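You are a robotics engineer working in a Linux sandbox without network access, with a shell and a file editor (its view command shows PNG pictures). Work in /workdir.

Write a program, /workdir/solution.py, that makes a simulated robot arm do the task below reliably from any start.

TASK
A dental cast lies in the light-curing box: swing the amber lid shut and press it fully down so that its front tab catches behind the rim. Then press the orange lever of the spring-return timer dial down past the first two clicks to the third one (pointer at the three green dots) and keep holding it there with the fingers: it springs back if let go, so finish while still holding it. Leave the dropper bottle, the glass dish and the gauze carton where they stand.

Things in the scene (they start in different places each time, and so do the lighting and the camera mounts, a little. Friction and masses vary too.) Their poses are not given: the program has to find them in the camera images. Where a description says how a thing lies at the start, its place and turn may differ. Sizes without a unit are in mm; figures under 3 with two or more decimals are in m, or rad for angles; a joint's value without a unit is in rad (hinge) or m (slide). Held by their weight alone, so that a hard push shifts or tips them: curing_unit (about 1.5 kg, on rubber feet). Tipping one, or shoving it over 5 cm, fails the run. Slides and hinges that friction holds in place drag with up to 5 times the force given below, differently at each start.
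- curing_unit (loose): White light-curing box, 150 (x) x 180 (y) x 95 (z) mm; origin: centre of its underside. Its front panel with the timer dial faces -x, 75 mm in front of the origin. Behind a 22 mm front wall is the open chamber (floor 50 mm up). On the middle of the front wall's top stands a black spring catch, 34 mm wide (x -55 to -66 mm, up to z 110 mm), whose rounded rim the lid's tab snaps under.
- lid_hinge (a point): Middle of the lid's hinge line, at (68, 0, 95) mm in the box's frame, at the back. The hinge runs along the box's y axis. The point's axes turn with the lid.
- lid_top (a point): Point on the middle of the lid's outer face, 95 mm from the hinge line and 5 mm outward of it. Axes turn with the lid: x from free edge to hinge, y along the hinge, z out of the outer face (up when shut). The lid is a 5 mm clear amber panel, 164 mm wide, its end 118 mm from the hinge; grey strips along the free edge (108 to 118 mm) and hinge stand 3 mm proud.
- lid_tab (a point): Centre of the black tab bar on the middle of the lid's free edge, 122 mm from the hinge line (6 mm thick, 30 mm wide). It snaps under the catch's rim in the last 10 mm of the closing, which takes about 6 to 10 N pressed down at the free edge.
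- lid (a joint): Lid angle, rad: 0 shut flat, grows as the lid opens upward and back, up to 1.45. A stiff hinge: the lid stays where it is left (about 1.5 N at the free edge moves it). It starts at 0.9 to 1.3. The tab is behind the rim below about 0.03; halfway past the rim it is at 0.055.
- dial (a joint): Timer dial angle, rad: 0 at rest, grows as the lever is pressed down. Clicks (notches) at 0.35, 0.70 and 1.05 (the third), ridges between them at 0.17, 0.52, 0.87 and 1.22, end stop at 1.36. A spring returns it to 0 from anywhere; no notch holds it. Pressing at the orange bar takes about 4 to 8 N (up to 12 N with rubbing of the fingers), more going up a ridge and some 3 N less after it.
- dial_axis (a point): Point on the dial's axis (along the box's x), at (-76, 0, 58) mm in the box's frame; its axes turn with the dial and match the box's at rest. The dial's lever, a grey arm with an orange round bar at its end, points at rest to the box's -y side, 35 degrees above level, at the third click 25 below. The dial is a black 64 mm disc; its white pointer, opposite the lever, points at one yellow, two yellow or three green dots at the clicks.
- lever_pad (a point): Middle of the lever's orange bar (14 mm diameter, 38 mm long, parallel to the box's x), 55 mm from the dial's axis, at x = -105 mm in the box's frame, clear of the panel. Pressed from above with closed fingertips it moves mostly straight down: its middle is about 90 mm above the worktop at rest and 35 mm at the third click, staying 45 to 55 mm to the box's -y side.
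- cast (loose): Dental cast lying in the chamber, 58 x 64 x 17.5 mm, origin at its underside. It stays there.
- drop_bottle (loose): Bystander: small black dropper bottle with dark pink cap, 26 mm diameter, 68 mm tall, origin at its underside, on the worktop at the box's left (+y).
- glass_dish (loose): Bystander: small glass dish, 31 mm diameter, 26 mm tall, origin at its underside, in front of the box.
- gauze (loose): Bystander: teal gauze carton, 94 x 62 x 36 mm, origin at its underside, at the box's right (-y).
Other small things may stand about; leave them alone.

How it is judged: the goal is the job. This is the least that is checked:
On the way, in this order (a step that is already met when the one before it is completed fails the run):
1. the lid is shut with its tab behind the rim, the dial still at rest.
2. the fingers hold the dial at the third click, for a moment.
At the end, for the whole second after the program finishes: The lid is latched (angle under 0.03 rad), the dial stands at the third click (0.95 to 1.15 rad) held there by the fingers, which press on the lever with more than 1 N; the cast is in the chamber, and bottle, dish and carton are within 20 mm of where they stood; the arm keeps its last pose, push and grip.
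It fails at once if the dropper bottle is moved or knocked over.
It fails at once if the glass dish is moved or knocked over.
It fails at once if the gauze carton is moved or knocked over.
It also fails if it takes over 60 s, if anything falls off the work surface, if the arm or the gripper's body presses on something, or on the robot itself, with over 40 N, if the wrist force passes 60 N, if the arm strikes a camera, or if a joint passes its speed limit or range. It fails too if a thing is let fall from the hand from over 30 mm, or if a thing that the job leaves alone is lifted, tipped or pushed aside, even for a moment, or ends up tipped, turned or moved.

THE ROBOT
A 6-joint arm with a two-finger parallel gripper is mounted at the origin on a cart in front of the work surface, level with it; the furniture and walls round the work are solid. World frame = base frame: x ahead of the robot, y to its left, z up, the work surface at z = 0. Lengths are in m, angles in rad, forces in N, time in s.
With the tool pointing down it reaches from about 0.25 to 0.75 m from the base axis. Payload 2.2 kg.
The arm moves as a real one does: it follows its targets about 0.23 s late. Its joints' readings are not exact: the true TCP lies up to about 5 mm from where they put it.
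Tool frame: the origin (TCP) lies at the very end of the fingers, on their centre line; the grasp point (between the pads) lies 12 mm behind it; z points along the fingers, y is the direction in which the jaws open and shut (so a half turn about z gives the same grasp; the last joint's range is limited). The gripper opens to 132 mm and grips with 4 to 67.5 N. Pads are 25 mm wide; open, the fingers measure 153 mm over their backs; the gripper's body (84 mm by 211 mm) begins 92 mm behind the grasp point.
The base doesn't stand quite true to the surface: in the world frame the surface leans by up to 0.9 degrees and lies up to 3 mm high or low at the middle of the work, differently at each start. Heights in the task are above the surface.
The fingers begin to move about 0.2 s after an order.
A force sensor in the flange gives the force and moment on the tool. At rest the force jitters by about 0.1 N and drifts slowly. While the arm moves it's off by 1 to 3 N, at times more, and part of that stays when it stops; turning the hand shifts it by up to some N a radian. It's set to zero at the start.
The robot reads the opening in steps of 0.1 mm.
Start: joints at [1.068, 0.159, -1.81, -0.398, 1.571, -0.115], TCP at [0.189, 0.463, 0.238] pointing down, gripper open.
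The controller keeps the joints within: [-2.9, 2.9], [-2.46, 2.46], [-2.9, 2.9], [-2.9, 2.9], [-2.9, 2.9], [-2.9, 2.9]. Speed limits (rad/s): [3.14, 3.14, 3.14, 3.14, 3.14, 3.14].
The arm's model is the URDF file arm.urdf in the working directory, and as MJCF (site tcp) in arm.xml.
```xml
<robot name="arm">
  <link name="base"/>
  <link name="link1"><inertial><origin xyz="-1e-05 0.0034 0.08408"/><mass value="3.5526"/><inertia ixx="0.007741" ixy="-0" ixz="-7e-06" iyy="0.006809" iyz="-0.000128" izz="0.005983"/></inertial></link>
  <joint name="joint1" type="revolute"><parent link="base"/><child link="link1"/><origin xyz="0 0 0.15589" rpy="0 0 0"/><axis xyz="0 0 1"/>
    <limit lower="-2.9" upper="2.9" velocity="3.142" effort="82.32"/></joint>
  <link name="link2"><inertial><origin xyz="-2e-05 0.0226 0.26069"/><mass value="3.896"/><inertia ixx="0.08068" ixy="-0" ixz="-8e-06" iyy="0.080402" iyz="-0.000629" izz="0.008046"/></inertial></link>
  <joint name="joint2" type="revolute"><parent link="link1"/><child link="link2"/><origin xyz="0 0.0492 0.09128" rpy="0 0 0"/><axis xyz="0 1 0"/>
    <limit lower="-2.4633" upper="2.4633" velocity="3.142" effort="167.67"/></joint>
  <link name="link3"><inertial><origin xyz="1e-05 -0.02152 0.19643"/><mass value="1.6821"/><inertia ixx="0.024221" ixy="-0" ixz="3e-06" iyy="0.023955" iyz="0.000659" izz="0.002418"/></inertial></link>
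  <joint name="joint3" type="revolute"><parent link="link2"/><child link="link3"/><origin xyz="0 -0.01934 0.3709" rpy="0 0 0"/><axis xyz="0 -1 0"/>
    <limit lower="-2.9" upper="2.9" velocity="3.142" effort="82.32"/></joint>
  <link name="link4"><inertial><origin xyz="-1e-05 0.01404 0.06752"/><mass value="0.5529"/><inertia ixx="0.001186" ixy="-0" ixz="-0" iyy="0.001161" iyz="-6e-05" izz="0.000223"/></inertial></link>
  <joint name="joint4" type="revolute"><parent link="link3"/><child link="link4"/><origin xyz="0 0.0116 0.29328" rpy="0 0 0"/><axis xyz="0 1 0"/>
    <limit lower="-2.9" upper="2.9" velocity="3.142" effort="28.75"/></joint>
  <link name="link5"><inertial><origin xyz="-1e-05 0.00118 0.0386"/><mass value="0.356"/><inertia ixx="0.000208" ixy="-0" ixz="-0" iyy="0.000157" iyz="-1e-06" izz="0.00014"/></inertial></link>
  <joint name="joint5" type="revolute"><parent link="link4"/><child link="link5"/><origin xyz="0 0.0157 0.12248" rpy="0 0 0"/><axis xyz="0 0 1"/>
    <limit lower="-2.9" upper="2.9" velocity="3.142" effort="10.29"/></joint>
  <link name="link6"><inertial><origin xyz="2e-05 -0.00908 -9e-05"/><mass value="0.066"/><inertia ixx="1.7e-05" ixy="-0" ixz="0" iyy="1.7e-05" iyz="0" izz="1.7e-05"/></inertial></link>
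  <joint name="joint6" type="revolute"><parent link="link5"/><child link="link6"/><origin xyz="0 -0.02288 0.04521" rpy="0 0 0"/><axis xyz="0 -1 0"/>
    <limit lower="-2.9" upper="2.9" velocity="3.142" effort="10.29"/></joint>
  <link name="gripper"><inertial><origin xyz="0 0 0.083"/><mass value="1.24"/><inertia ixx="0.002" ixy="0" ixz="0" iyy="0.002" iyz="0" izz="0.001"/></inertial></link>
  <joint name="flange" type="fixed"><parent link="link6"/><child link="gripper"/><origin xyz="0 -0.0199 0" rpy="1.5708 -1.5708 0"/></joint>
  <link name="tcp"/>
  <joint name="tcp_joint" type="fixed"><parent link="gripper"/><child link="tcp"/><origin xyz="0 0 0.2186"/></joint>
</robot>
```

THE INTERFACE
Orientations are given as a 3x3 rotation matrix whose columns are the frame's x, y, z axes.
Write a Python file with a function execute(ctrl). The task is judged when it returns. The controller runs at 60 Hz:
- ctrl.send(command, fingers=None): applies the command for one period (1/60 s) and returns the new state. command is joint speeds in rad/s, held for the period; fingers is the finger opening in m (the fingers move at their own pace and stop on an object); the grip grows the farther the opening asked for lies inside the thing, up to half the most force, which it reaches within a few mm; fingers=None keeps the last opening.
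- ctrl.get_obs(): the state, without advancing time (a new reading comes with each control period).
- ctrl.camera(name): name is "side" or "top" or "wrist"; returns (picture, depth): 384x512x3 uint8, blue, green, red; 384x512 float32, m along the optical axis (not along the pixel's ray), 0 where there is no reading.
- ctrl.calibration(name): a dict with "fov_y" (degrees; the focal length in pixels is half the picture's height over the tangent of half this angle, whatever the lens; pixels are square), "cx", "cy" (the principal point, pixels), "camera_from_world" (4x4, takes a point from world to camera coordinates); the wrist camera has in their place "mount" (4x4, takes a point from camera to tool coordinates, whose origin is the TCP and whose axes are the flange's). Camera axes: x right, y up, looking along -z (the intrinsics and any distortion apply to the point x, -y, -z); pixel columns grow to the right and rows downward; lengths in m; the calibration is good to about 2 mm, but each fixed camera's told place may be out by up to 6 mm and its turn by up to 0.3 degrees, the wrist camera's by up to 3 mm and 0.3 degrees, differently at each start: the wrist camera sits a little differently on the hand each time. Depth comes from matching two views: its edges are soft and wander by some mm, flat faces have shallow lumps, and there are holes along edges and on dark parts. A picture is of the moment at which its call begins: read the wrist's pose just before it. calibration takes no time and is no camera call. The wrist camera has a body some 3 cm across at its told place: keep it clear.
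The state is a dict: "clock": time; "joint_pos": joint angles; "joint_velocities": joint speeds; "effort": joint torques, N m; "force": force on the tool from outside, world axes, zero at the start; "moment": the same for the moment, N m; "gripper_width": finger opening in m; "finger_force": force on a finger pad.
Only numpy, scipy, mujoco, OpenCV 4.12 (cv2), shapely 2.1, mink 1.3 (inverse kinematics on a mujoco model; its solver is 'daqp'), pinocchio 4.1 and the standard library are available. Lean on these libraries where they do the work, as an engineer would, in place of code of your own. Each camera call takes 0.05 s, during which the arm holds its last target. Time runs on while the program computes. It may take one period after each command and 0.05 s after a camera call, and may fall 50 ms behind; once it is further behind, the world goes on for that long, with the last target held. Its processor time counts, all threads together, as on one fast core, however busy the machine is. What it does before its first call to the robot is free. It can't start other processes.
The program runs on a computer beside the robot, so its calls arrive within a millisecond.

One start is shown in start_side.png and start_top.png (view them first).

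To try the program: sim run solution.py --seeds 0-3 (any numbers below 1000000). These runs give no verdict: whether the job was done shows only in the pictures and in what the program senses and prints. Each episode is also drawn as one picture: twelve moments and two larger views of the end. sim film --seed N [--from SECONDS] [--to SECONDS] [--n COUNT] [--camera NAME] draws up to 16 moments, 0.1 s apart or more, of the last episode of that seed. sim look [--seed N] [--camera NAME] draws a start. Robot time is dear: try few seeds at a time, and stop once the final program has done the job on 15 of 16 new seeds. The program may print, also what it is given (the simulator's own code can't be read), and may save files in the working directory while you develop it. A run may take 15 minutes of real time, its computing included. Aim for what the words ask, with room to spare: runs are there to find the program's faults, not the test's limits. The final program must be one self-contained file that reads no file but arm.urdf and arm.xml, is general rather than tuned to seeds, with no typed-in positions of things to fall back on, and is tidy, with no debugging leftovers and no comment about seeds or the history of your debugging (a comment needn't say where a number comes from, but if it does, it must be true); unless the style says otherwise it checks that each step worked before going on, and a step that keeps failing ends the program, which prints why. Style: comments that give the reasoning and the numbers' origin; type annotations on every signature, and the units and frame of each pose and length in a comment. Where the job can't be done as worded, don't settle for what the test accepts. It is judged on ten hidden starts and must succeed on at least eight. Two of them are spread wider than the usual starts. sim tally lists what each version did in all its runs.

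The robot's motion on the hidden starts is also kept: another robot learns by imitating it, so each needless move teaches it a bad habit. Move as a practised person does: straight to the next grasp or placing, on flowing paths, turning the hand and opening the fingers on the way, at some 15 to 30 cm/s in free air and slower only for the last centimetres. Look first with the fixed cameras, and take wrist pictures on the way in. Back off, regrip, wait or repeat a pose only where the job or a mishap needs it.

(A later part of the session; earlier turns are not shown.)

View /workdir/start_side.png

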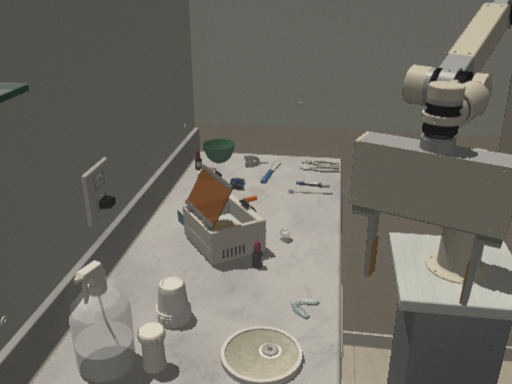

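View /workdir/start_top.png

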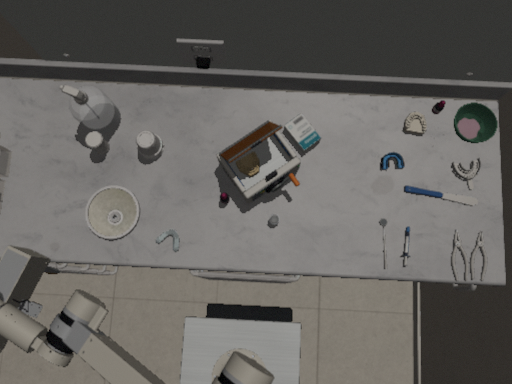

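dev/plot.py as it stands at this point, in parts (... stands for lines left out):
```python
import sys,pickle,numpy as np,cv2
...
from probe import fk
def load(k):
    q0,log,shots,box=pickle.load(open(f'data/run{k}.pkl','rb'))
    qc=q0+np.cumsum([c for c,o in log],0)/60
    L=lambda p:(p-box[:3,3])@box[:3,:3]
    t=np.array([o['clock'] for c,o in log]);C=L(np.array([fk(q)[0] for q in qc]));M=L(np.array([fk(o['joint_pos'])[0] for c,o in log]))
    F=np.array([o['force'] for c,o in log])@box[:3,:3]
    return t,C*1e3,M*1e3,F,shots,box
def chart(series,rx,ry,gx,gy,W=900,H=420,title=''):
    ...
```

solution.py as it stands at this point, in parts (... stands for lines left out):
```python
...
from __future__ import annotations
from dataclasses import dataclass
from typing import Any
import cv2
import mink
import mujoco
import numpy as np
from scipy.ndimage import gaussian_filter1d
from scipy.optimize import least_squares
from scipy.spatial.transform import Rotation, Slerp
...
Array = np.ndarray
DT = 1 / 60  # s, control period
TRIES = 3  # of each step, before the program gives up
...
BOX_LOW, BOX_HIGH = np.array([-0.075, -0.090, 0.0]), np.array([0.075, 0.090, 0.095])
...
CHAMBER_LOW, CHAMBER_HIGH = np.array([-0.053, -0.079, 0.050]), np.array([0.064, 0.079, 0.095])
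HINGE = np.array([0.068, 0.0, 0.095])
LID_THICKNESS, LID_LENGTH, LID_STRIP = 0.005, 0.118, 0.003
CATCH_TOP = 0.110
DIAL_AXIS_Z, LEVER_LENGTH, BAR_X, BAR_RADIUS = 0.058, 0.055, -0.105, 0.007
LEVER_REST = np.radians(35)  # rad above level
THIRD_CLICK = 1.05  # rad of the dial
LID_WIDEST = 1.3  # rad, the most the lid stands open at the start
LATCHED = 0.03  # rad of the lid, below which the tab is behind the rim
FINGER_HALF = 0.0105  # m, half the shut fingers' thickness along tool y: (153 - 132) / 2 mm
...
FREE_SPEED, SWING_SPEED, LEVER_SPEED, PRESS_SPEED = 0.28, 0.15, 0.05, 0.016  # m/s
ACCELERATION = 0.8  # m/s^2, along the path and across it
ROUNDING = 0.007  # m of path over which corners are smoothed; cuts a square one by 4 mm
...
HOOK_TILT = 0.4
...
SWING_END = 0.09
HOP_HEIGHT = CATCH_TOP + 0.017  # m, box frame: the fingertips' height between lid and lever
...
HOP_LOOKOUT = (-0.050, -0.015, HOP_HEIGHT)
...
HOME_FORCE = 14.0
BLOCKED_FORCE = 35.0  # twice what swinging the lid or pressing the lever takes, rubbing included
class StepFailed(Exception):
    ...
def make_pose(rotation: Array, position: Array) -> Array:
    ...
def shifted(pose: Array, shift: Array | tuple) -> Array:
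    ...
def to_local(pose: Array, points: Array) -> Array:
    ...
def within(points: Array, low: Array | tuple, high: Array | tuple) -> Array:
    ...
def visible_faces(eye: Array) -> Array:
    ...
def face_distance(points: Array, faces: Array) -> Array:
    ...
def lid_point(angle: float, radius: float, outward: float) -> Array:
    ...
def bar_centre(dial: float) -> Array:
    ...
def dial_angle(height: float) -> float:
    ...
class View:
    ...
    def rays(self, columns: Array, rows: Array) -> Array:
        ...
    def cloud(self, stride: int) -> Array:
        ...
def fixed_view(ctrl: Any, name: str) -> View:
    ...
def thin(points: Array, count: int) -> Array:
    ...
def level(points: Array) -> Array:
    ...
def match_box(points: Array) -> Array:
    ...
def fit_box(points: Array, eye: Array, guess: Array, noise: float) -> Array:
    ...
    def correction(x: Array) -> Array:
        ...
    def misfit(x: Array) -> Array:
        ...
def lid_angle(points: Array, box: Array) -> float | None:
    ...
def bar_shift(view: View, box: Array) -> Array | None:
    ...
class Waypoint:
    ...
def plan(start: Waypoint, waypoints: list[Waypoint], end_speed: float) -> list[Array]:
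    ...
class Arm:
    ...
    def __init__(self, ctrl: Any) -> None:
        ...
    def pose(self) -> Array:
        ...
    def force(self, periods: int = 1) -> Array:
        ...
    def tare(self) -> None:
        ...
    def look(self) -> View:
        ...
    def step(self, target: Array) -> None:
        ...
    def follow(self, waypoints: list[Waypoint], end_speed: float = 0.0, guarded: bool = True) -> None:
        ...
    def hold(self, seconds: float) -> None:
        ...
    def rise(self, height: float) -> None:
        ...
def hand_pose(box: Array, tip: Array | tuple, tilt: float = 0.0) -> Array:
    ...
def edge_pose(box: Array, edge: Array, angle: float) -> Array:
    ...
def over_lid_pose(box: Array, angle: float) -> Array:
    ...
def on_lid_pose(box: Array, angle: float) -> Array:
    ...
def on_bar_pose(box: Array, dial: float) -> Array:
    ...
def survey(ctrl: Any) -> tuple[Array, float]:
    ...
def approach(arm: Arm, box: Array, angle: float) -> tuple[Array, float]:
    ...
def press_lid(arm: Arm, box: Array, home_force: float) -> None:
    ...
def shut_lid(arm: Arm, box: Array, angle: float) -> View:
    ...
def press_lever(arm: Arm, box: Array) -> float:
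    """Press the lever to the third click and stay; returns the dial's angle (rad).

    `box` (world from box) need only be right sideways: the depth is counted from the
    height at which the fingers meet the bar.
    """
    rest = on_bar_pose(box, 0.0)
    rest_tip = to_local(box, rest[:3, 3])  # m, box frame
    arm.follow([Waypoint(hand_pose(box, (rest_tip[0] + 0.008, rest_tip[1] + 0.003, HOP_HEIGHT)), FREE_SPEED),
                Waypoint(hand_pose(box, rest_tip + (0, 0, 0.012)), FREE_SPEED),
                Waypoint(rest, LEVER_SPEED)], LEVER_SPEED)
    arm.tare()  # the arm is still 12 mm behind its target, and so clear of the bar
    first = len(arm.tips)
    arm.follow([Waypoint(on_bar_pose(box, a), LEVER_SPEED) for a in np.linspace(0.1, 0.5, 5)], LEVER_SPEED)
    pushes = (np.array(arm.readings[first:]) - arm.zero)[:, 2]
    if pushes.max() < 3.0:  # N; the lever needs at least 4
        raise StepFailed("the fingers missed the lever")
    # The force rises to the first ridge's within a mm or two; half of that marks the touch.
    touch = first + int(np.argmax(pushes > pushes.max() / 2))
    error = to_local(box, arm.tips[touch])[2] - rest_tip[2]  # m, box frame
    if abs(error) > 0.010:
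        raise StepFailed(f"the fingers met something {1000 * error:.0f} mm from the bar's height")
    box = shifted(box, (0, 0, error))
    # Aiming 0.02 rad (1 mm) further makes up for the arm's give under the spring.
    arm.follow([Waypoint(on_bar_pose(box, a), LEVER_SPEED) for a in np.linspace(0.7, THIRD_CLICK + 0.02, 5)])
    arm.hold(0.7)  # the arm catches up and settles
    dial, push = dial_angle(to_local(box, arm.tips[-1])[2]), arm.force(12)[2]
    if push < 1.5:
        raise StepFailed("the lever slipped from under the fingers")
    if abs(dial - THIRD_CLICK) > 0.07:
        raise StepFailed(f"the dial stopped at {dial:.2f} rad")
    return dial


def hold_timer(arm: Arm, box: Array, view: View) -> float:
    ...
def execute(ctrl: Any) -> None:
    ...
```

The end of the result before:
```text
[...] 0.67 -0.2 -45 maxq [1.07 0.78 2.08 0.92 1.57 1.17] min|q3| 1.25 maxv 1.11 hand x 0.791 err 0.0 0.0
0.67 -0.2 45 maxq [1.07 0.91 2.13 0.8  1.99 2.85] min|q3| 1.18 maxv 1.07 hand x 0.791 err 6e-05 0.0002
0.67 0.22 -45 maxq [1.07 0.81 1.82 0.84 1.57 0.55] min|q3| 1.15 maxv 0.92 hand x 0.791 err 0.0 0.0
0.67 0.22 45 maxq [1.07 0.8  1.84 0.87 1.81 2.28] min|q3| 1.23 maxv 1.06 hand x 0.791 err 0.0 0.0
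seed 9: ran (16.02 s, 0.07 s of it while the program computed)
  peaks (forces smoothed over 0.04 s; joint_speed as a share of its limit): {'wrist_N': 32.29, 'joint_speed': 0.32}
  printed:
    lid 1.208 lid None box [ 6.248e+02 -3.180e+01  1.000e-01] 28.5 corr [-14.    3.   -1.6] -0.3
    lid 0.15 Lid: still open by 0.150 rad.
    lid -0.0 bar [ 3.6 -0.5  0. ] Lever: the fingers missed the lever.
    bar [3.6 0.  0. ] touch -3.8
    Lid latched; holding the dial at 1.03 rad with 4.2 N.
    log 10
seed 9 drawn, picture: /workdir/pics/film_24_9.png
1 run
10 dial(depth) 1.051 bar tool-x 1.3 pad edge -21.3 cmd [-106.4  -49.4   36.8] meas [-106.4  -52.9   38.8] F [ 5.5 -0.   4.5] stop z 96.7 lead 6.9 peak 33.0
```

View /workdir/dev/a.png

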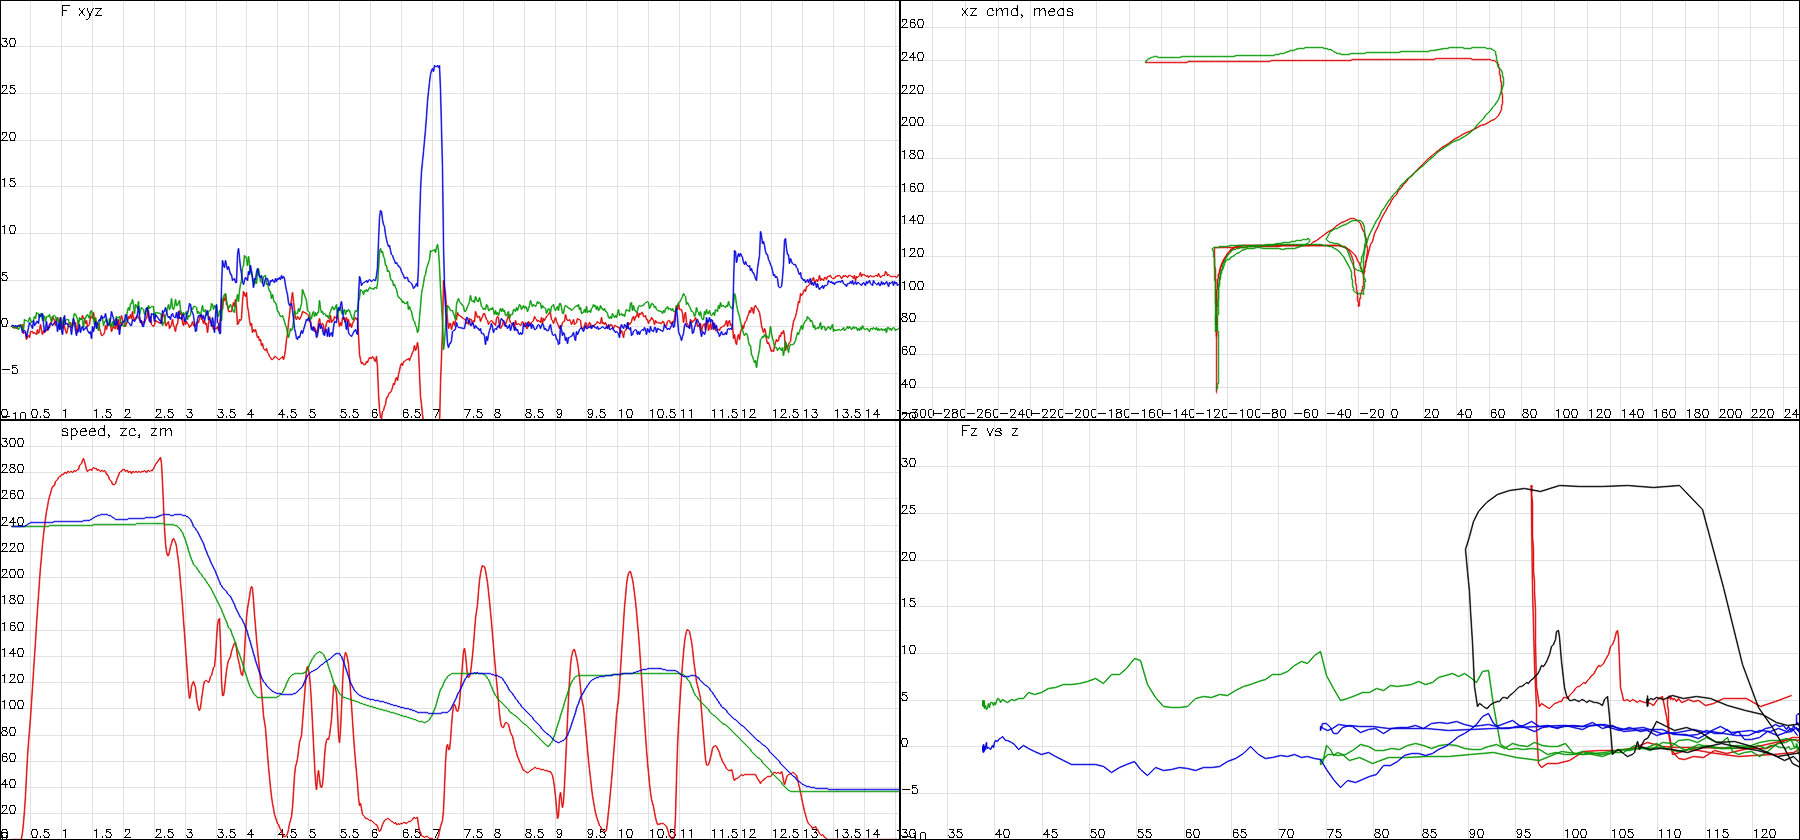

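```bash
cd /workdir; python - <<'E'
s=open('solution.py').read()
a='''    # Aiming 0.02 rad (1 mm) further makes up for the arm's give under the spring.
    arm.follow([Waypoint(on_bar_pose(box, a), LEVER_SPEED) for a in np.linspace(0.7, THIRD_CLICK + 0.02, 5)])
'''
assert a in s
s=s.replace(a,'''    # Aiming 0.03 rad (1.5 mm) further makes up for the arm's give and seats the dial in its notch.
    dials = np.linspace(0.7, THIRD_CLICK + 0.03, 5)
    arm.follow([Waypoint(on_bar_pose(box, a), LEVER_SPEED) for a in dials])
''')
open('solution.py','w').write(s)
E
cat > dev/diff.py <<'E'
import sys,pickle,cv2,numpy as np
o=[]
for k in (2,3,4,6,8,9):
    q0,log,shots,box=pickle.load(open(f'data/run{k}.pkl','rb'));row=[]
    for n,h in(('side',60),):
        s=[x for x in shots if x[0]==n];c=s[0][3];f=192/np.tan(np.radians(c['fov_y']/2));p=c['camera_from_world']@box@np.array([-.03,0,.06,1]);u=int(c['cx']+f*p[0]/-p[2]);v=int(c['cy']-f*p[1]/-p[2])
        a,b=[x[2][0][v-h:v+h+10,u-75:u+75] for x in(s[0],s[-1])]
        o.append(cv2.resize(np.hstack([b,cv2.convertScaleAbs(cv2.absdiff(a,b),alpha=3)]),None,fx=3,fy=3,interpolation=cv2.INTER_CUBIC))
cv2.imwrite('dev/a.png',np.vstack([np.hstack(o[i:i+2]) for i in(0,2,4)]))
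E
python dev/diff.py; sed -n '/^# -* motion/,$p' solution.py; awk 'length>110' solution.py
```

View /workdir/dev/a.png

```text
# ------------------------------------------------------------------ motion

@dataclass
class Waypoint:
    """A corner of a path."""
    pose: Array  # world from tool
    speed: float  # m/s, the most on the leg that leads to it


def plan(start: Waypoint, waypoints: list[Waypoint], end_speed: float) -> list[Array]:
    """One pose (world from tool) per period along a smooth path through the waypoints.

    The path begins at `start`, at its speed, and ends at `end_speed` (m/s), so that one
    move can flow into the next.
    """
    poses = np.array([start.pose] + [w.pose for w in waypoints])
    legs = np.maximum(np.linalg.norm(np.diff(poses[:, :3, 3], axis=0), axis=1), 1e-6)
    knots = np.r_[0, np.cumsum(legs)]
    spacing = 0.001  # m between samples
    along = np.linspace(0, knots[-1], int(knots[-1] / spacing) + 3)
    points = np.stack([np.interp(along, knots, poses[:, k, 3]) for k in range(3)], axis=1)
    # Round the corners; mirroring the path through its ends keeps those in place.
    pad = int(4 * ROUNDING / spacing)
    padded = np.pad(points, ((pad, pad), (0, 0)), "reflect", reflect_type="odd")
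    points = gaussian_filter1d(padded, ROUNDING / spacing, axis=0)[pad:-pad]
    steps = np.linalg.norm(np.diff(points, axis=0), axis=1) + 1e-9
    length = np.r_[0, np.cumsum(steps)]
    bend = np.linalg.norm(np.gradient(np.gradient(points, length, axis=0), length, axis=0), axis=1)
    # Squared speeds: capped by the legs and the bends, then by speeding up and by braking.
    caps = np.array([w.speed for w in waypoints])[np.searchsorted(knots[1:-1], along)]
    squared = np.minimum(caps ** 2, ACCELERATION / (bend + 1e-6))
    squared[0], squared[-1] = start.speed ** 2, end_speed ** 2
    gain = 2 * ACCELERATION * length
    squared = np.minimum.accumulate(squared - gain) + gain
    squared = np.minimum.accumulate((squared + gain)[::-1])[::-1] - gain
    speeds = np.sqrt(np.maximum(squared, 1e-8))
    times = np.r_[0, np.cumsum(2 * steps / (speeds[1:] + speeds[:-1]))]
    ticks = np.linspace(0, times[-1], max(1, round(times[-1] / DT)) + 1)[1:]
    rotations = Slerp(knots, Rotation.from_matrix(poses[:, :3, :3]))(np.interp(ticks, times, along))
    positions = np.stack([np.interp(ticks, times, points[:, k]) for k in range(3)], axis=1)
    return [make_pose(*pair) for pair in zip(rotations.as_matrix(), positions)]


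class Arm:
    """The robot, steered by the pose of its shut fingertips."""

    def __init__(self, ctrl: Any) -> None:
        model = mujoco.MjModel.from_xml_path("arm.xml")
        self.ctrl = ctrl
        # The turn about the fingers hardly matters to a push, so it is what gives way
        # if the last joint runs out of range.
        self.task = mink.FrameTask("tcp", "site", position_cost=1.0, orientation_cost=[0.3, 0.3, 0.03])
        # 0.05 rad and 2 rad/s leave room for overshoot within the ranges and 3.14 rad/s.
        self.limits = [mink.ConfigurationLimit(model, min_distance_from_limits=0.05),
                       mink.VelocityLimit(model, {model.joint(i).name: 2.0 for i in range(model.njnt)})]
        self.ordered, self.measured = mink.Configuration(model), mink.Configuration(model)
        self.ordered.update(ctrl.get_obs()["joint_pos"])
        self.target = self.pose()  # world from tool; the arm follows it about 0.23 s late
        self.speed = 0.0  # m/s of the target
        self.tips: list[Array] = []  # measured TCP (m, world frame), one per period
        self.readings: list[Array] = []  # force sensor (N, world frame), one per period
        self.zero = np.zeros(3)  # N, world frame: the reading with nothing touched

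    def pose(self) -> Array:
        """The measured pose (world from tool)."""
        self.measured.update(self.ctrl.get_obs()["joint_pos"])
        return self.measured.get_transform_frame_to_world("tcp", "site").as_matrix()

    def force(self, periods: int = 1) -> Array:
        """Force on the tool (N, world frame), averaged over the last `periods`."""
        return np.mean(self.readings[-periods:], axis=0) - self.zero

    def tare(self) -> None:
        """Zero the force in free air: turning the hand shifts the reading by some N."""
        self.zero = self.zero + self.force(8)

    def look(self) -> View:
        """A wrist picture."""
        cal = self.ctrl.calibration("wrist")
        pose = self.pose() @ cal["mount"]
        return View(*self.ctrl.camera("wrist"), cal, pose)

    def step(self, target: Array) -> None:
        """Steer to `target` (world from tool) for one period, with the fingers shut."""
        self.task.set_target(mink.SE3.from_matrix(target))
        rates = mink.solve_ik(self.ordered, [self.task], DT, "daqp", damping=1e-6, limits=self.limits)
        self.ordered.integrate_inplace(rates, DT)
        self.speed = float(np.linalg.norm(target[:3, 3] - self.target[:3, 3])) / DT
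        self.target = target
        self.readings.append(np.array(self.ctrl.send(rates, 0.0)["force"]))
        self.tips.append(self.pose()[:3, 3])

    def follow(self, waypoints: list[Waypoint], end_speed: float = 0.0, guarded: bool = True) -> None:
        """Flow through the waypoints, ending at `end_speed` (m/s).

        A `guarded` move fails if it is blocked; one that lifts off from a push need not be.
        """
        for target in plan(Waypoint(self.target, self.speed), waypoints, end_speed):
            self.step(target)
            if guarded and np.linalg.norm(self.force(2)) > BLOCKED_FORCE:
                raise StepFailed("the hand met something that does not give")

    def hold(self, seconds: float) -> None:
        """Keep the target."""
        for _ in range(round(seconds / DT)):
            self.step(self.target)

    def rise(self, height: float) -> None:
        """After a mishap, go straight up to at least `height` (m, world frame) and stop."""
        above = self.pose()
        above[2, 3] = max(height, above[2, 3] + 0.01)
        self.follow([Waypoint(above, SWING_SPEED)], guarded=False)
        self.hold(0.3)  # the arm catches up


def hand_pose(box: Array, tip: Array | tuple, tilt: float = 0.0) -> Array:
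    """Pose (world from tool) with the TCP at `tip` (m, box frame); `box` is world from box.

    The fingers point down, and toward the box's back by `tilt` (rad). Tool x lies along the
    hinge, which is near the hand's heading at the start and puts the wrist camera on the
    box's left, with both lid and lever in view.
    """
    cos, sin = np.cos(tilt), np.sin(tilt)
    return box @ make_pose(np.array([[0, cos, sin], [1, 0, 0], [0, sin, -cos]]), np.asarray(tip))


def edge_pose(box: Array, edge: Array, angle: float) -> Array:
    """Pose (world from tool) with the fingertips' front edge at `edge` (m, box frame).

    The hand leans in step with the lid's `angle` (rad), so it is upright once that is shut.
    """
    tilt = HOOK_TILT * angle / LID_WIDEST
    return hand_pose(box, edge + FINGER_HALF * np.array([np.cos(tilt), 0, np.sin(tilt)]), tilt)


def over_lid_pose(box: Array, angle: float) -> Array:
    """Pose (world from tool) above and just behind the free edge of the lid at `angle` (rad)."""
    # The tab stands 7 mm beyond that edge, and the lagging arm cuts the corner (m, box frame).
    clearance = (0.016, 0.0, 0.026)
    return edge_pose(box, lid_point(angle, LID_LENGTH, LID_THICKNESS + LID_STRIP) + clearance, angle)


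def on_lid_pose(box: Array, angle: float) -> Array:
    """Pose (world from tool) of the fingers against the outside of the lid at `angle` (rad)."""
    # Near the free edge, short of its strip. While the lid is steep the fingers slide 8 mm
    # toward the hinge: their friction then bears down on the box, which a level push against
    # a stiff hinge could tip.
    radius = 0.096 + 0.008 * (angle / LID_WIDEST) ** 3  # m from the hinge
    # Where the fingers lie nearly along the lid, their back meets the strip first.
    lean = np.pi / 2 - angle - HOOK_TILT * angle / LID_WIDEST  # rad between fingers and lid
    outward = LID_THICKNESS + max(0.0, LID_STRIP - (LID_LENGTH - radius) * np.tan(lean))
    return edge_pose(box, lid_point(angle, radius, outward), angle)


def on_bar_pose(box: Array, dial: float) -> Array:
    """Pose (world from tool) of the fingertips on top of the bar at a dial angle (rad)."""
    # 5 mm toward the bar's free end keeps the fingers off the grey arm. The bar turns with the
    # dial; moving with its surface saves rubbing, and it ends up under their middle.
    roll = BAR_RADIUS * (THIRD_CLICK - dial)
    return hand_pose(box, bar_centre(dial) + (-0.005, roll, BAR_RADIUS))


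# --------------------------------------------------------------------- job

def survey(ctrl: Any) -> tuple[Array, float]:
    """The box's pose (world from box) and the lid's angle (rad) from the fixed cameras."""
    for _ in range(TRIES):
        top, side = fixed_view(ctrl, "top"), fixed_view(ctrl, "side")
        try:
            points = level(top.cloud(1))
            box = fit_box(points, top.pose[:3, 3], match_box(points), noise=0.004)
            # From above a steep lid is seen edge on; the side camera makes up for that.
            angle = lid_angle(np.vstack([points, level(side.cloud(2))]), box)
            if angle is None:
                raise StepFailed("the lid is not in view")
            return box, angle
        except StepFailed as why:
            print(f"Fixed cameras: {why}.")
    raise StepFailed("the box was not found")


def approach(arm: Arm, box: Array, angle: float) -> tuple[Array, float]:
    """Head for the lid; returns `box` (world from box) and `angle` (rad) as seen on the way.

    The fixed cameras can be 10 mm out, the wrist camera only a few.
    """
    pose = over_lid_pose(box, angle)
    # 70 mm short of the lid the box is in view and there is still room to steer.
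    back = arm.target[:3, 3] - pose[:3, 3]
    pose[:2, 3] += 0.07 * back[:2] / np.linalg.norm(back[:2])
    arm.follow([Waypoint(pose, FREE_SPEED)], FREE_SPEED)
    arm.tare()
    for _ in range(TRIES):
        view = arm.look()
        points = view.cloud(2)
        try:
            box = fit_box(points, view.pose[:3, 3], box, noise=0.0015)
        except StepFailed as why:
            print(f"Wrist camera: {why}.")
            arm.hold(0.4)  # the lagging arm comes nearer and to rest
            continue
        # The fingers can hide a lid seen edge on. The fixed cameras' angle is good to about
        # 0.06 rad and then serves, opened by that much so as to come down behind the lid.
        seen = lid_angle(points, box)
        return box, seen if seen is not None and abs(seen - angle) < 0.2 else angle + 0.06
    raise StepFailed("the wrist camera does not confirm the box")


def press_lid(arm: Arm, box: Array, home_force: float) -> None:
    """Press the lid through the catch until it resists `home_force` (N) more than it swung with.

    `box` is world from box.
    """
    limit = max(arm.force(6)[2], 0.0) + home_force  # N
    # Stop 18 mm under the shut lid (m, box frame): room for the arm's give and the height error.
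    while to_local(box, arm.target[:3, 3])[2] > HINGE[2] + LID_THICKNESS - 0.018:
        force = arm.force() @ box[:3, :3]  # N, box frame
        if force[2] > limit:
            return
        # The arm gives about 1 mm for 5 N and lags, so slow down as the force grows, and
        # yield sideways so as not to drag the box (m/s, box frame).
        velocity = np.r_[0.0005 * force[:2], -PRESS_SPEED * np.clip(1.2 - force[2] / limit, 0.2, 1)]
        target = arm.target.copy()
        target[:3, 3] += box[:3, :3] @ velocity * DT
        arm.step(target)
    raise StepFailed("the fingers found no lid under them")


def shut_lid(arm: Arm, box: Array, angle: float) -> View:
    """Latch the lid, open by `angle` (rad), and set off for the lever; `box` is world from box.

    Returns the wrist picture that shows the lid latched.
    """
    for attempt in range(TRIES):
        try:
            # The arc begins 0.12 rad (12 mm) behind the lid, so the fingers come down clear of it.
            arc = np.linspace(max(angle, SWING_END) + 0.12, SWING_END, 30)
            arm.follow([Waypoint(over_lid_pose(box, angle), FREE_SPEED)]
                       + [Waypoint(on_lid_pose(box, a), SWING_SPEED) for a in arc], PRESS_SPEED)
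            press_lid(arm, box, HOME_FORCE + 5 * attempt)  # firmer if it did not latch
            # Up and toward the lever (m, box frame); the picture is taken with the lid let go.
            arm.follow([Waypoint(hand_pose(box, (-0.024, -0.003, HOP_HEIGHT)), FREE_SPEED),
                        Waypoint(hand_pose(box, HOP_LOOKOUT), FREE_SPEED)], SWING_SPEED, guarded=False)
        except StepFailed as why:
            print(f"Lid: {why}.")
            arm.rise(box[2, 3] + HINGE[2] + LID_LENGTH + 0.03)
        view = arm.look()
        seen = lid_angle(view.cloud(2), box)
        if seen is None:
            raise StepFailed("the lid is not in view after the push")
        if seen < LATCHED:
            return view
        angle = seen
        print(f"Lid: still open by {angle:.3f} rad.")
    raise StepFailed("the lid does not latch")


def press_lever(arm: Arm, box: Array) -> float:
    """Press the lever to the third click and stay; returns the dial's angle (rad).

    `box` (world from box) need only be right sideways: the depth is counted from the
    height at which the fingers meet the bar.
    """
    rest = on_bar_pose(box, 0.0)
    rest_tip = to_local(box, rest[:3, 3])  # m, box frame
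    arm.follow([Waypoint(hand_pose(box, (rest_tip[0] + 0.008, rest_tip[1] + 0.003, HOP_HEIGHT)), FREE_SPEED),
                Waypoint(hand_pose(box, rest_tip + (0, 0, 0.012)), FREE_SPEED),
                Waypoint(rest, LEVER_SPEED)], LEVER_SPEED)
    arm.tare()  # the arm is still 12 mm behind its target, and so clear of the bar
    first = len(arm.tips)
    arm.follow([Waypoint(on_bar_pose(box, a), LEVER_SPEED) for a in np.linspace(0.1, 0.5, 5)], LEVER_SPEED)
    pushes = (np.array(arm.readings[first:]) - arm.zero)[:, 2]
    if pushes.max() < 3.0:  # N; the lever needs at least 4
        raise StepFailed("the fingers missed the lever")
    # The force rises to the first ridge's within a mm or two; half of that marks the touch.
    touch = first + int(np.argmax(pushes > pushes.max() / 2))
    error = to_local(box, arm.tips[touch])[2] - rest_tip[2]  # m, box frame
    if abs(error) > 0.010:
        raise StepFailed(f"the fingers met something {1000 * error:.0f} mm from the bar's height")
    box = shifted(box, (0, 0, error))
    # Aiming 0.03 rad (1.5 mm) further makes up for the arm's give and seats the dial in its notch.
    dials = np.linspace(0.7, THIRD_CLICK + 0.03, 5)
    arm.follow([Waypoint(on_bar_pose(box, a), LEVER_SPEED) for a in dials])
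    arm.hold(0.7)  # the arm catches up and settles
    dial, push = dial_angle(to_local(box, arm.tips[-1])[2]), arm.force(12)[2]
    if push < 1.5:
        raise StepFailed("the lever slipped from under the fingers")
    if abs(dial - THIRD_CLICK) > 0.07:
        raise StepFailed(f"the dial stopped at {dial:.2f} rad")
    return dial


def hold_timer(arm: Arm, box: Array, view: View) -> float:
    """Find the bar in `view` and hold it at the third click; returns the dial's angle (rad).

    `box` is world from box, as seen before the lid was shut.
    """
    for _ in range(TRIES):
        # Shutting the lid may have nudged the box. If the bar is hidden, the box's pose will do:
        # a miss is felt.
        shift = bar_shift(view, box)
        try:
            return press_lever(arm, box if shift is None else shifted(box, shift))
        except StepFailed as why:
            print(f"Lever: {why}.")
        arm.rise(box[2, 3] + HOP_HEIGHT)
        arm.follow([Waypoint(hand_pose(box, HOP_LOOKOUT), FREE_SPEED)])
        arm.hold(0.3)  # the arm catches up
        view = arm.look()
    raise StepFailed("the lever could not be held at the third click")


def execute(ctrl: Any) -> None:
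    """Do the job; if a step keeps failing, stop and say why."""
    arm = Arm(ctrl)
    try:
        box, angle = approach(arm, *survey(ctrl))
        dial = hold_timer(arm, box, shut_lid(arm, box, angle))
        print(f"Lid latched; holding the dial at {dial:.2f} rad with {arm.force(12)[2]:.1f} N.")
    except StepFailed as why:
        print(f"Stopped: {why}.")
```

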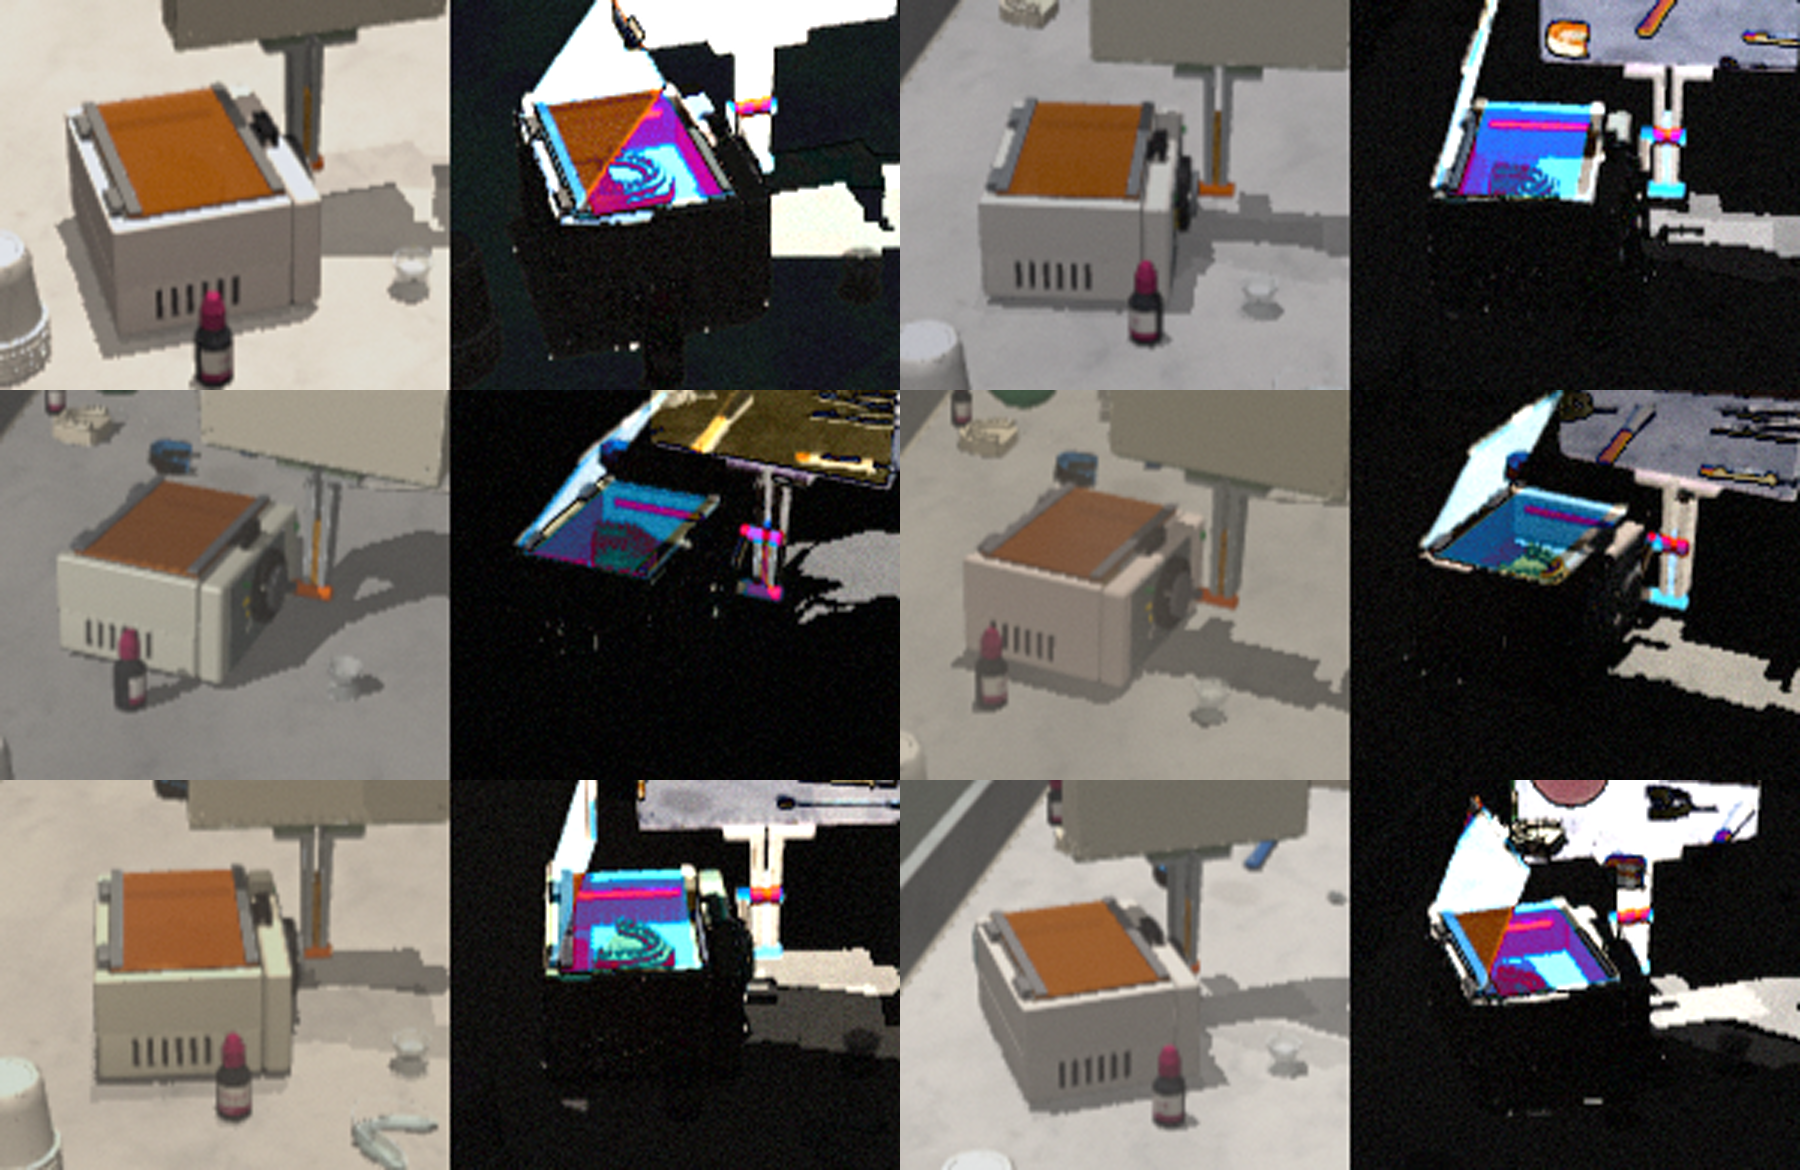

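```bash
cd /workdir; python - <<'E'
s=open('solution.py').read()
def rep(a,b):
    global s
    assert s.count(a)==1,a
    s=s.replace(a,b)
rep('''    # The force rises to the first ridge's within a mm or two; half of that marks the touch.
    touch = first + int(np.argmax(pushes > pushes.max() / 2))
''','''    # At the touch the force steps up within a mm or two. The running sum about a level
    # between the two sides is lowest just before that step, whatever single readings do.
    touch = first + int(np.argmin(np.cumsum(pushes[:-1] - 0.4 * pushes.max()))) + 1
''')
rep("can be 10 mm out","can be nearly 20 mm out")
rep('''    arm.follow([Waypoint(hand_pose(box, (rest_tip[0] + 0.008, rest_tip[1] + 0.003, HOP_HEIGHT)), FREE_SPEED),
''','''    # Level until past the catch, then down, slowing 12 mm above the bar (m, box frame).
    turn = (rest_tip[0] + 0.008, rest_tip[1] + 0.003, HOP_HEIGHT)
    arm.follow([Waypoint(hand_pose(box, turn), FREE_SPEED),
''')
rep('''    first = len(arm.tips)
''','''    first = len(arm.tips)
    # Halfway down (rad of the dial) the touch lies behind, even if the bar is 10 mm low.
''')
rep("    if abs(error) > 0.010:\n","    if abs(error) > 0.010:  # more than the wrist camera can be out\n")
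rep("    if push < 1.5:\n","    if push < 1.5:  # N; the spring pushes back with about 4 or more\n")
rep("    if abs(dial - THIRD_CLICK) > 0.07:\n","    if abs(dial - THIRD_CLICK) > 0.07:  # rad; the click counts within 0.1\n")
rep("LID_LENGTH + 0.03)\n","LID_LENGTH + 0.03)  # m: clear of an upright lid\n")
rep('''        # The fingers can hide a lid seen edge on. The fixed cameras' angle is good to about
        # 0.06 rad and then serves, opened by that much so as to come down behind the lid.
''','''        # The fingers can hide a lid seen edge on, which leaves no angle or a far-off one. The
        # fixed cameras' angle is good to about 0.06 rad and then serves, opened by that much
        # so as to come down behind the lid.
''')
open('solution.py','w').write(s)
E
python - <<'E'
import sys;sys.path.insert(0,'dev')
from plot import *
for k in range(1,10):
    t,C,M,F,shots,box=load(k);j=np.argmax((C[:,0]<-90)&(C[:,2]<96.5)&(abs(C[:,1])<70));e=j+np.argmax(C[j:,2]<71.5)
    p=F[j:e,2]-F[j-8:j,2].mean();print(k,M[j+np.argmax(p>p.max()/2),2].round(1),M[j+np.argmin(np.cumsum(p[:-1]-.4*p.max()))+1,2].round(1),M[j,2].round(1),M[e,2].round(1))
E
sim run solution.py --seeds 100-107 | grep -v drawn
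```

```text
1 92.0 92.0 110.4 82.9
2 94.7 94.7 110.4 82.7
3 91.0 91.0 110.4 82.8
4 95.6 95.6 110.6 82.6
5 93.4 93.4 110.4 82.8
6 97.4 97.4 110.9 82.8
7 94.2 94.2 110.7 82.5
8 92.6 92.6 110.8 82.7
9 92.8 92.8 111.9 83.3
seed 100: ran (9.38 s, 0.05 s of it while the program computed)
  peaks (forces smoothed over 0.04 s; joint_speed as a share of its limit): {'wrist_N': 34.29, 'joint_speed': 0.29}
  printed:
    Lid latched; holding the dial at 1.05 rad with 8.7 N.
seed 101: ran (9.2 s, 0.05 s of it while the program computed)
  peaks (forces smoothed over 0.04 s; joint_speed as a share of its limit): {'wrist_N': 33.64, 'joint_speed': 0.38}
  printed:
    Lid latched; holding the dial at 1.05 rad with 8.8 N.
seed 102: ran (9.28 s)
  peaks (forces smoothed over 0.04 s; joint_speed as a share of its limit): {'wrist_N': 34.71, 'joint_speed': 0.33}
  printed:
    Lid latched; holding the dial at 1.05 rad with 10.2 N.
seed 103: ran (10.0 s)
  peaks (forces smoothed over 0.04 s; joint_speed as a share of its limit): {'wrist_N': 34.48, 'joint_speed': 0.27}
  printed:
    Lid latched; holding the dial at 1.05 rad with 9.4 N.
seed 104: ran (9.55 s)
  peaks (forces smoothed over 0.04 s; joint_speed as a share of its limit): {'wrist_N': 35.03, 'joint_speed': 0.25}
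  printed:
    Lid latched; holding the dial at 1.05 rad with 9.7 N.
seed 105: ran (9.46 s, 0.06 s of it while the program computed)
  peaks (forces smoothed over 0.04 s; joint_speed as a share of its limit): {'wrist_N': 35.34, 'joint_speed': 0.2}
  printed:
    Lid latched; holding the dial at 1.05 rad with 8.5 N.
seed 106: ran (10.47 s, 0.05 s of it while the program computed)
  peaks (forces smoothed over 0.04 s; joint_speed as a share of its limit): {'wrist_N': 28.18, 'joint_speed': 0.29}
  printed:
    Lid latched; holding the dial at 1.03 rad with 6.0 N.
seed 107: ran (9.07 s, 0.05 s of it while the program computed)
  peaks (forces smoothed over 0.04 s; joint_speed as a share of its limit): {'wrist_N': 35.27, 'joint_speed': 0.4}
  printed:
    Lid latched; holding the dial at 1.05 rad with 8.1 N.
8 run
```

```bash
cd /workdir; sim run solution.py --seeds 108-115 | grep -v drawn; sim tally solution.py; python - <<'E'
import cv2,glob,numpy as np
o=[]
for s in range(100,116):
    f=glob.glob(f'pics/film_*_{s}.png')
    if not f: print('none',s);continue
    im=cv2.imread(f[0]);t=np.hstack([im[745:1005,230:440],im[770:1030,770:1040]]);cv2.putText(t,str(s),(3,15),0,.5,(0,0,255));o.append(t)
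while len(o)%4:o.append(o[0]*0)
cv2.imwrite('dev/a.png',np.vstack([np.hstack(o[i:i+4]) for i in range(0,len(o),4)]))
E
```

View /workdir/dev/a.png

```text
seed 108: ran (8.92 s, 0.06 s of it while the program computed)
  peaks (forces smoothed over 0.04 s; joint_speed as a share of its limit): {'wrist_N': 36.84, 'joint_speed': 0.25}
  printed:
    Lid latched; holding the dial at 1.05 rad with 9.5 N.
seed 109: ran (9.05 s, 0.05 s of it while the program computed)
  peaks (forces smoothed over 0.04 s; joint_speed as a share of its limit): {'wrist_N': 35.69, 'joint_speed': 0.34}
  printed:
    Lid latched; holding the dial at 1.05 rad with 9.8 N.
seed 110: ran (9.47 s, 0.06 s of it while the program computed)
  peaks (forces smoothed over 0.04 s; joint_speed as a share of its limit): {'wrist_N': 34.2, 'joint_speed': 0.31}
  printed:
    Lid latched; holding the dial at 1.04 rad with 7.2 N.
seed 111: ran (9.53 s, 0.05 s of it while the program computed)
  peaks (forces smoothed over 0.04 s; joint_speed as a share of its limit): {'wrist_N': 35.68, 'joint_speed': 0.4}
  printed:
    Lid latched; holding the dial at 1.04 rad with 7.4 N.
seed 112: ran (9.65 s)
  peaks (forces smoothed over 0.04 s; joint_speed as a share of its limit): {'wrist_N': 34.27, 'joint_speed': 0.19}
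  printed:
    Lid latched; holding the dial at 1.05 rad with 7.4 N.
seed 113: ran (10.22 s, 0.05 s of it while the program computed)
  peaks (forces smoothed over 0.04 s; joint_speed as a share of its limit): {'wrist_N': 29.85, 'joint_speed': 0.21}
  printed:
    Lid latched; holding the dial at 1.04 rad with 8.8 N.
seed 114: ran (9.95 s, 0.05 s of it while the program computed)
  peaks (forces smoothed over 0.04 s; joint_speed as a share of its limit): {'wrist_N': 30.01, 'joint_speed': 0.29}
  printed:
    Lid latched; holding the dial at 1.04 rad with 8.6 N.
seed 115: ran (8.58 s)
  peaks (forces smoothed over 0.04 s; joint_speed as a share of its limit): {'wrist_N': 41.67, 'joint_speed': 0.26}
  printed:
    Lid latched; holding the dial at 1.05 rad with 9.0 N.
8 run
version 1, dev/cap.py: 12 runs, on seeds 0-11; peak wrist force 0 N, highest fall 0 mm, largest shift of a thing to be left alone 0 mm
version 2, dev/probe.py: 1 runs, on seeds 0; peak wrist force 1 N, highest fall 0 mm, largest shift of a thing to be left alone 0 mm
version 3, dev/try.py: 1 runs, on seeds 0; peak wrist force 40 N, highest fall 0 mm, largest shift of a thing to be left alone 0 mm
version 4, dev/try.py: 5 runs, on seeds 0-1,5-6,11; peak wrist force 39 N, highest fall 0 mm, largest shift of a thing to be left alone 0 mm
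version 5, dev/try.py: 4 runs, on seeds 7-10; peak wrist force 37 N, highest fall 0 mm, largest shift of a thing to be left alone 0 mm
version 6, dev/fault.py: 1 runs, on seeds 9; peak wrist force 32 N, highest fall 0 mm, largest shift of a thing to be left alone 0 mm
version 7, solution.py as it stands: 16 runs, on seeds 100-115; peak wrist force 42 N, highest fall 0 mm, largest shift of a thing to be left alone 0 mm
```

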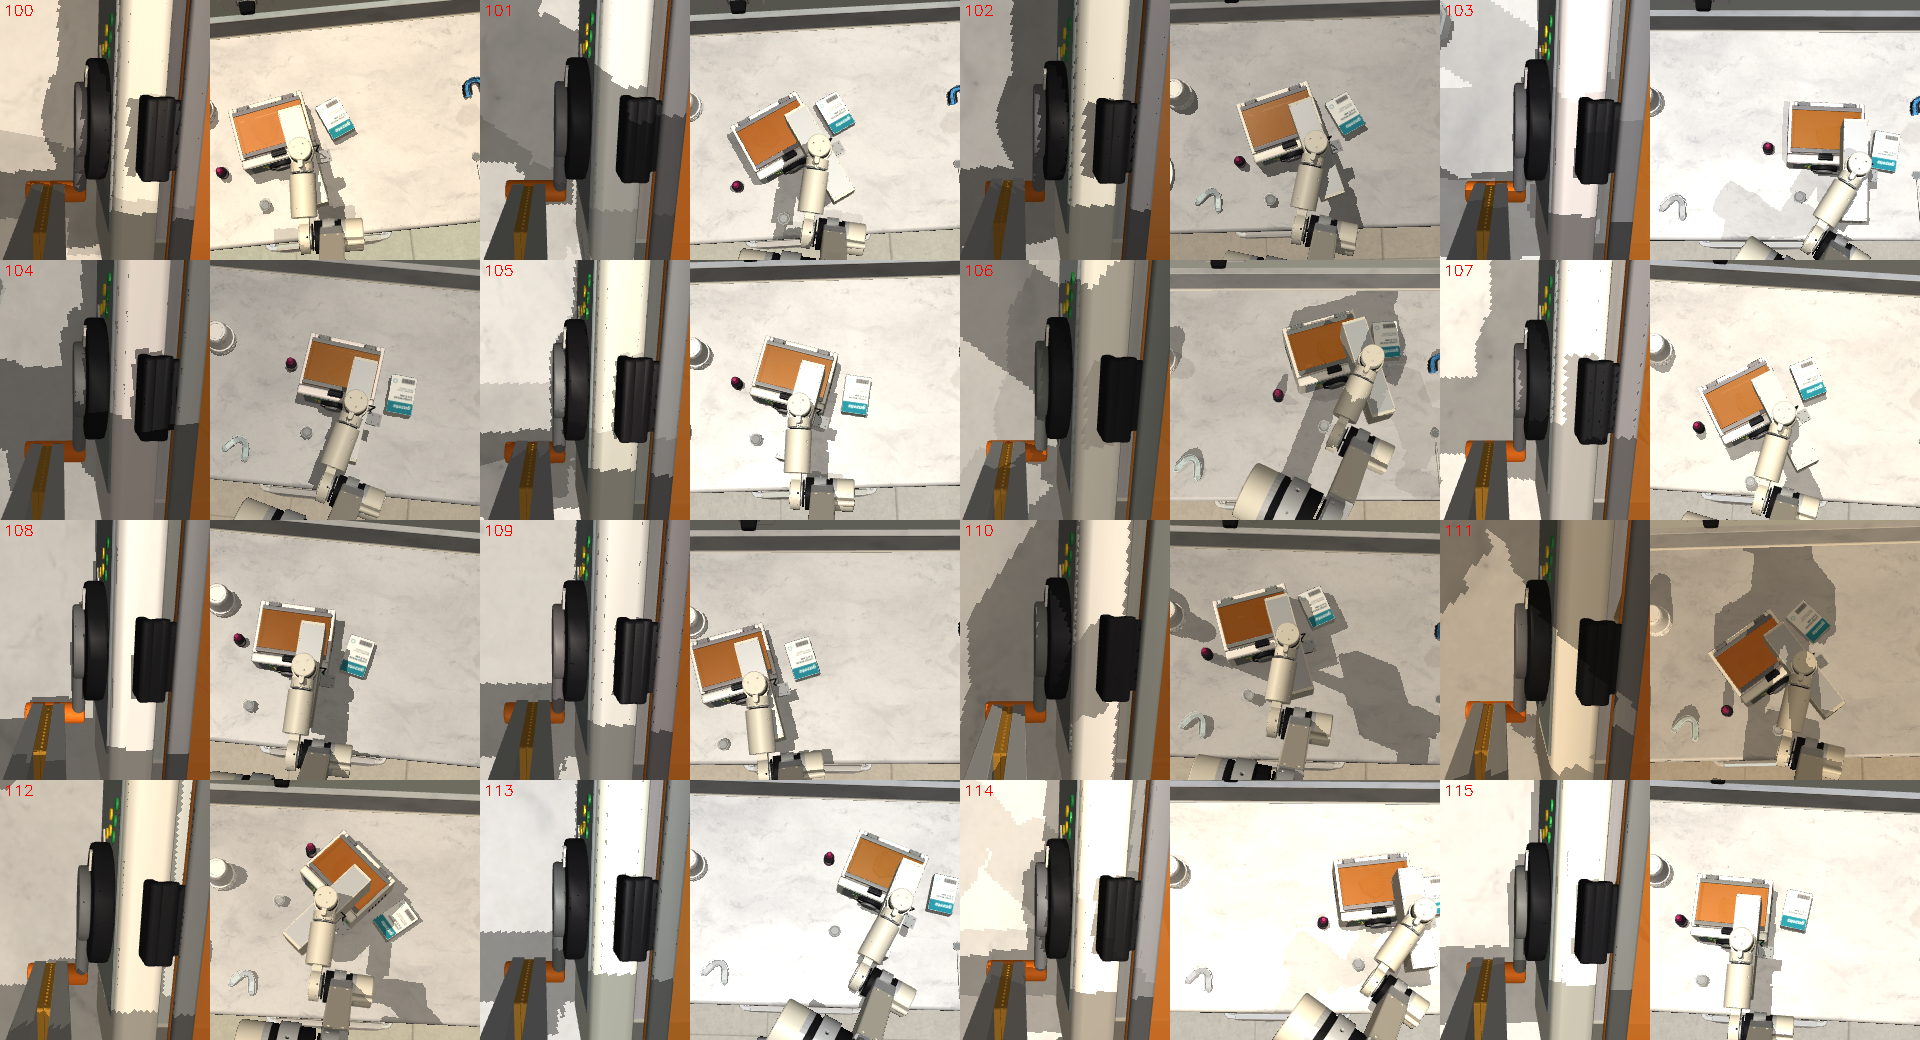

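```bash
cd /workdir; f=$(sim film --seed 112 --from 2.4 --to 6.2 --n 12 --camera side | grep -o '/workdir[^ ]*png'); cp $f dev/a.png; grep -n -i "seed\|debug" solution.py; wc -l solution.py
```

View /workdir/dev/a.png

```text
629 solution.py
```

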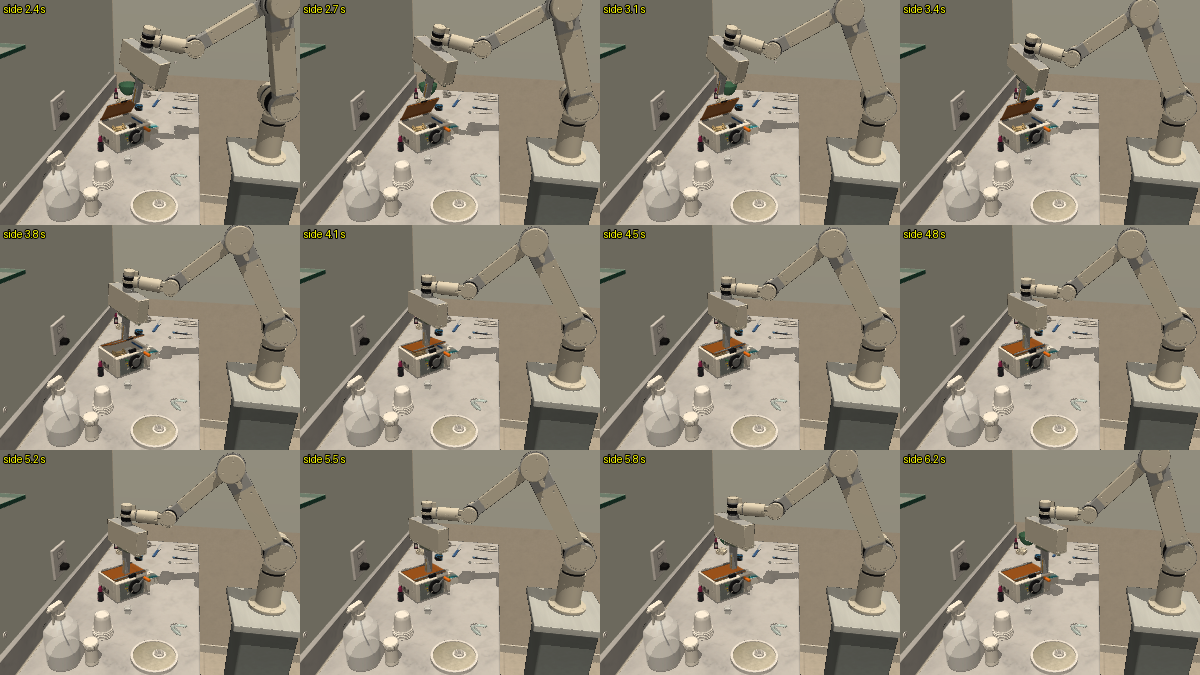

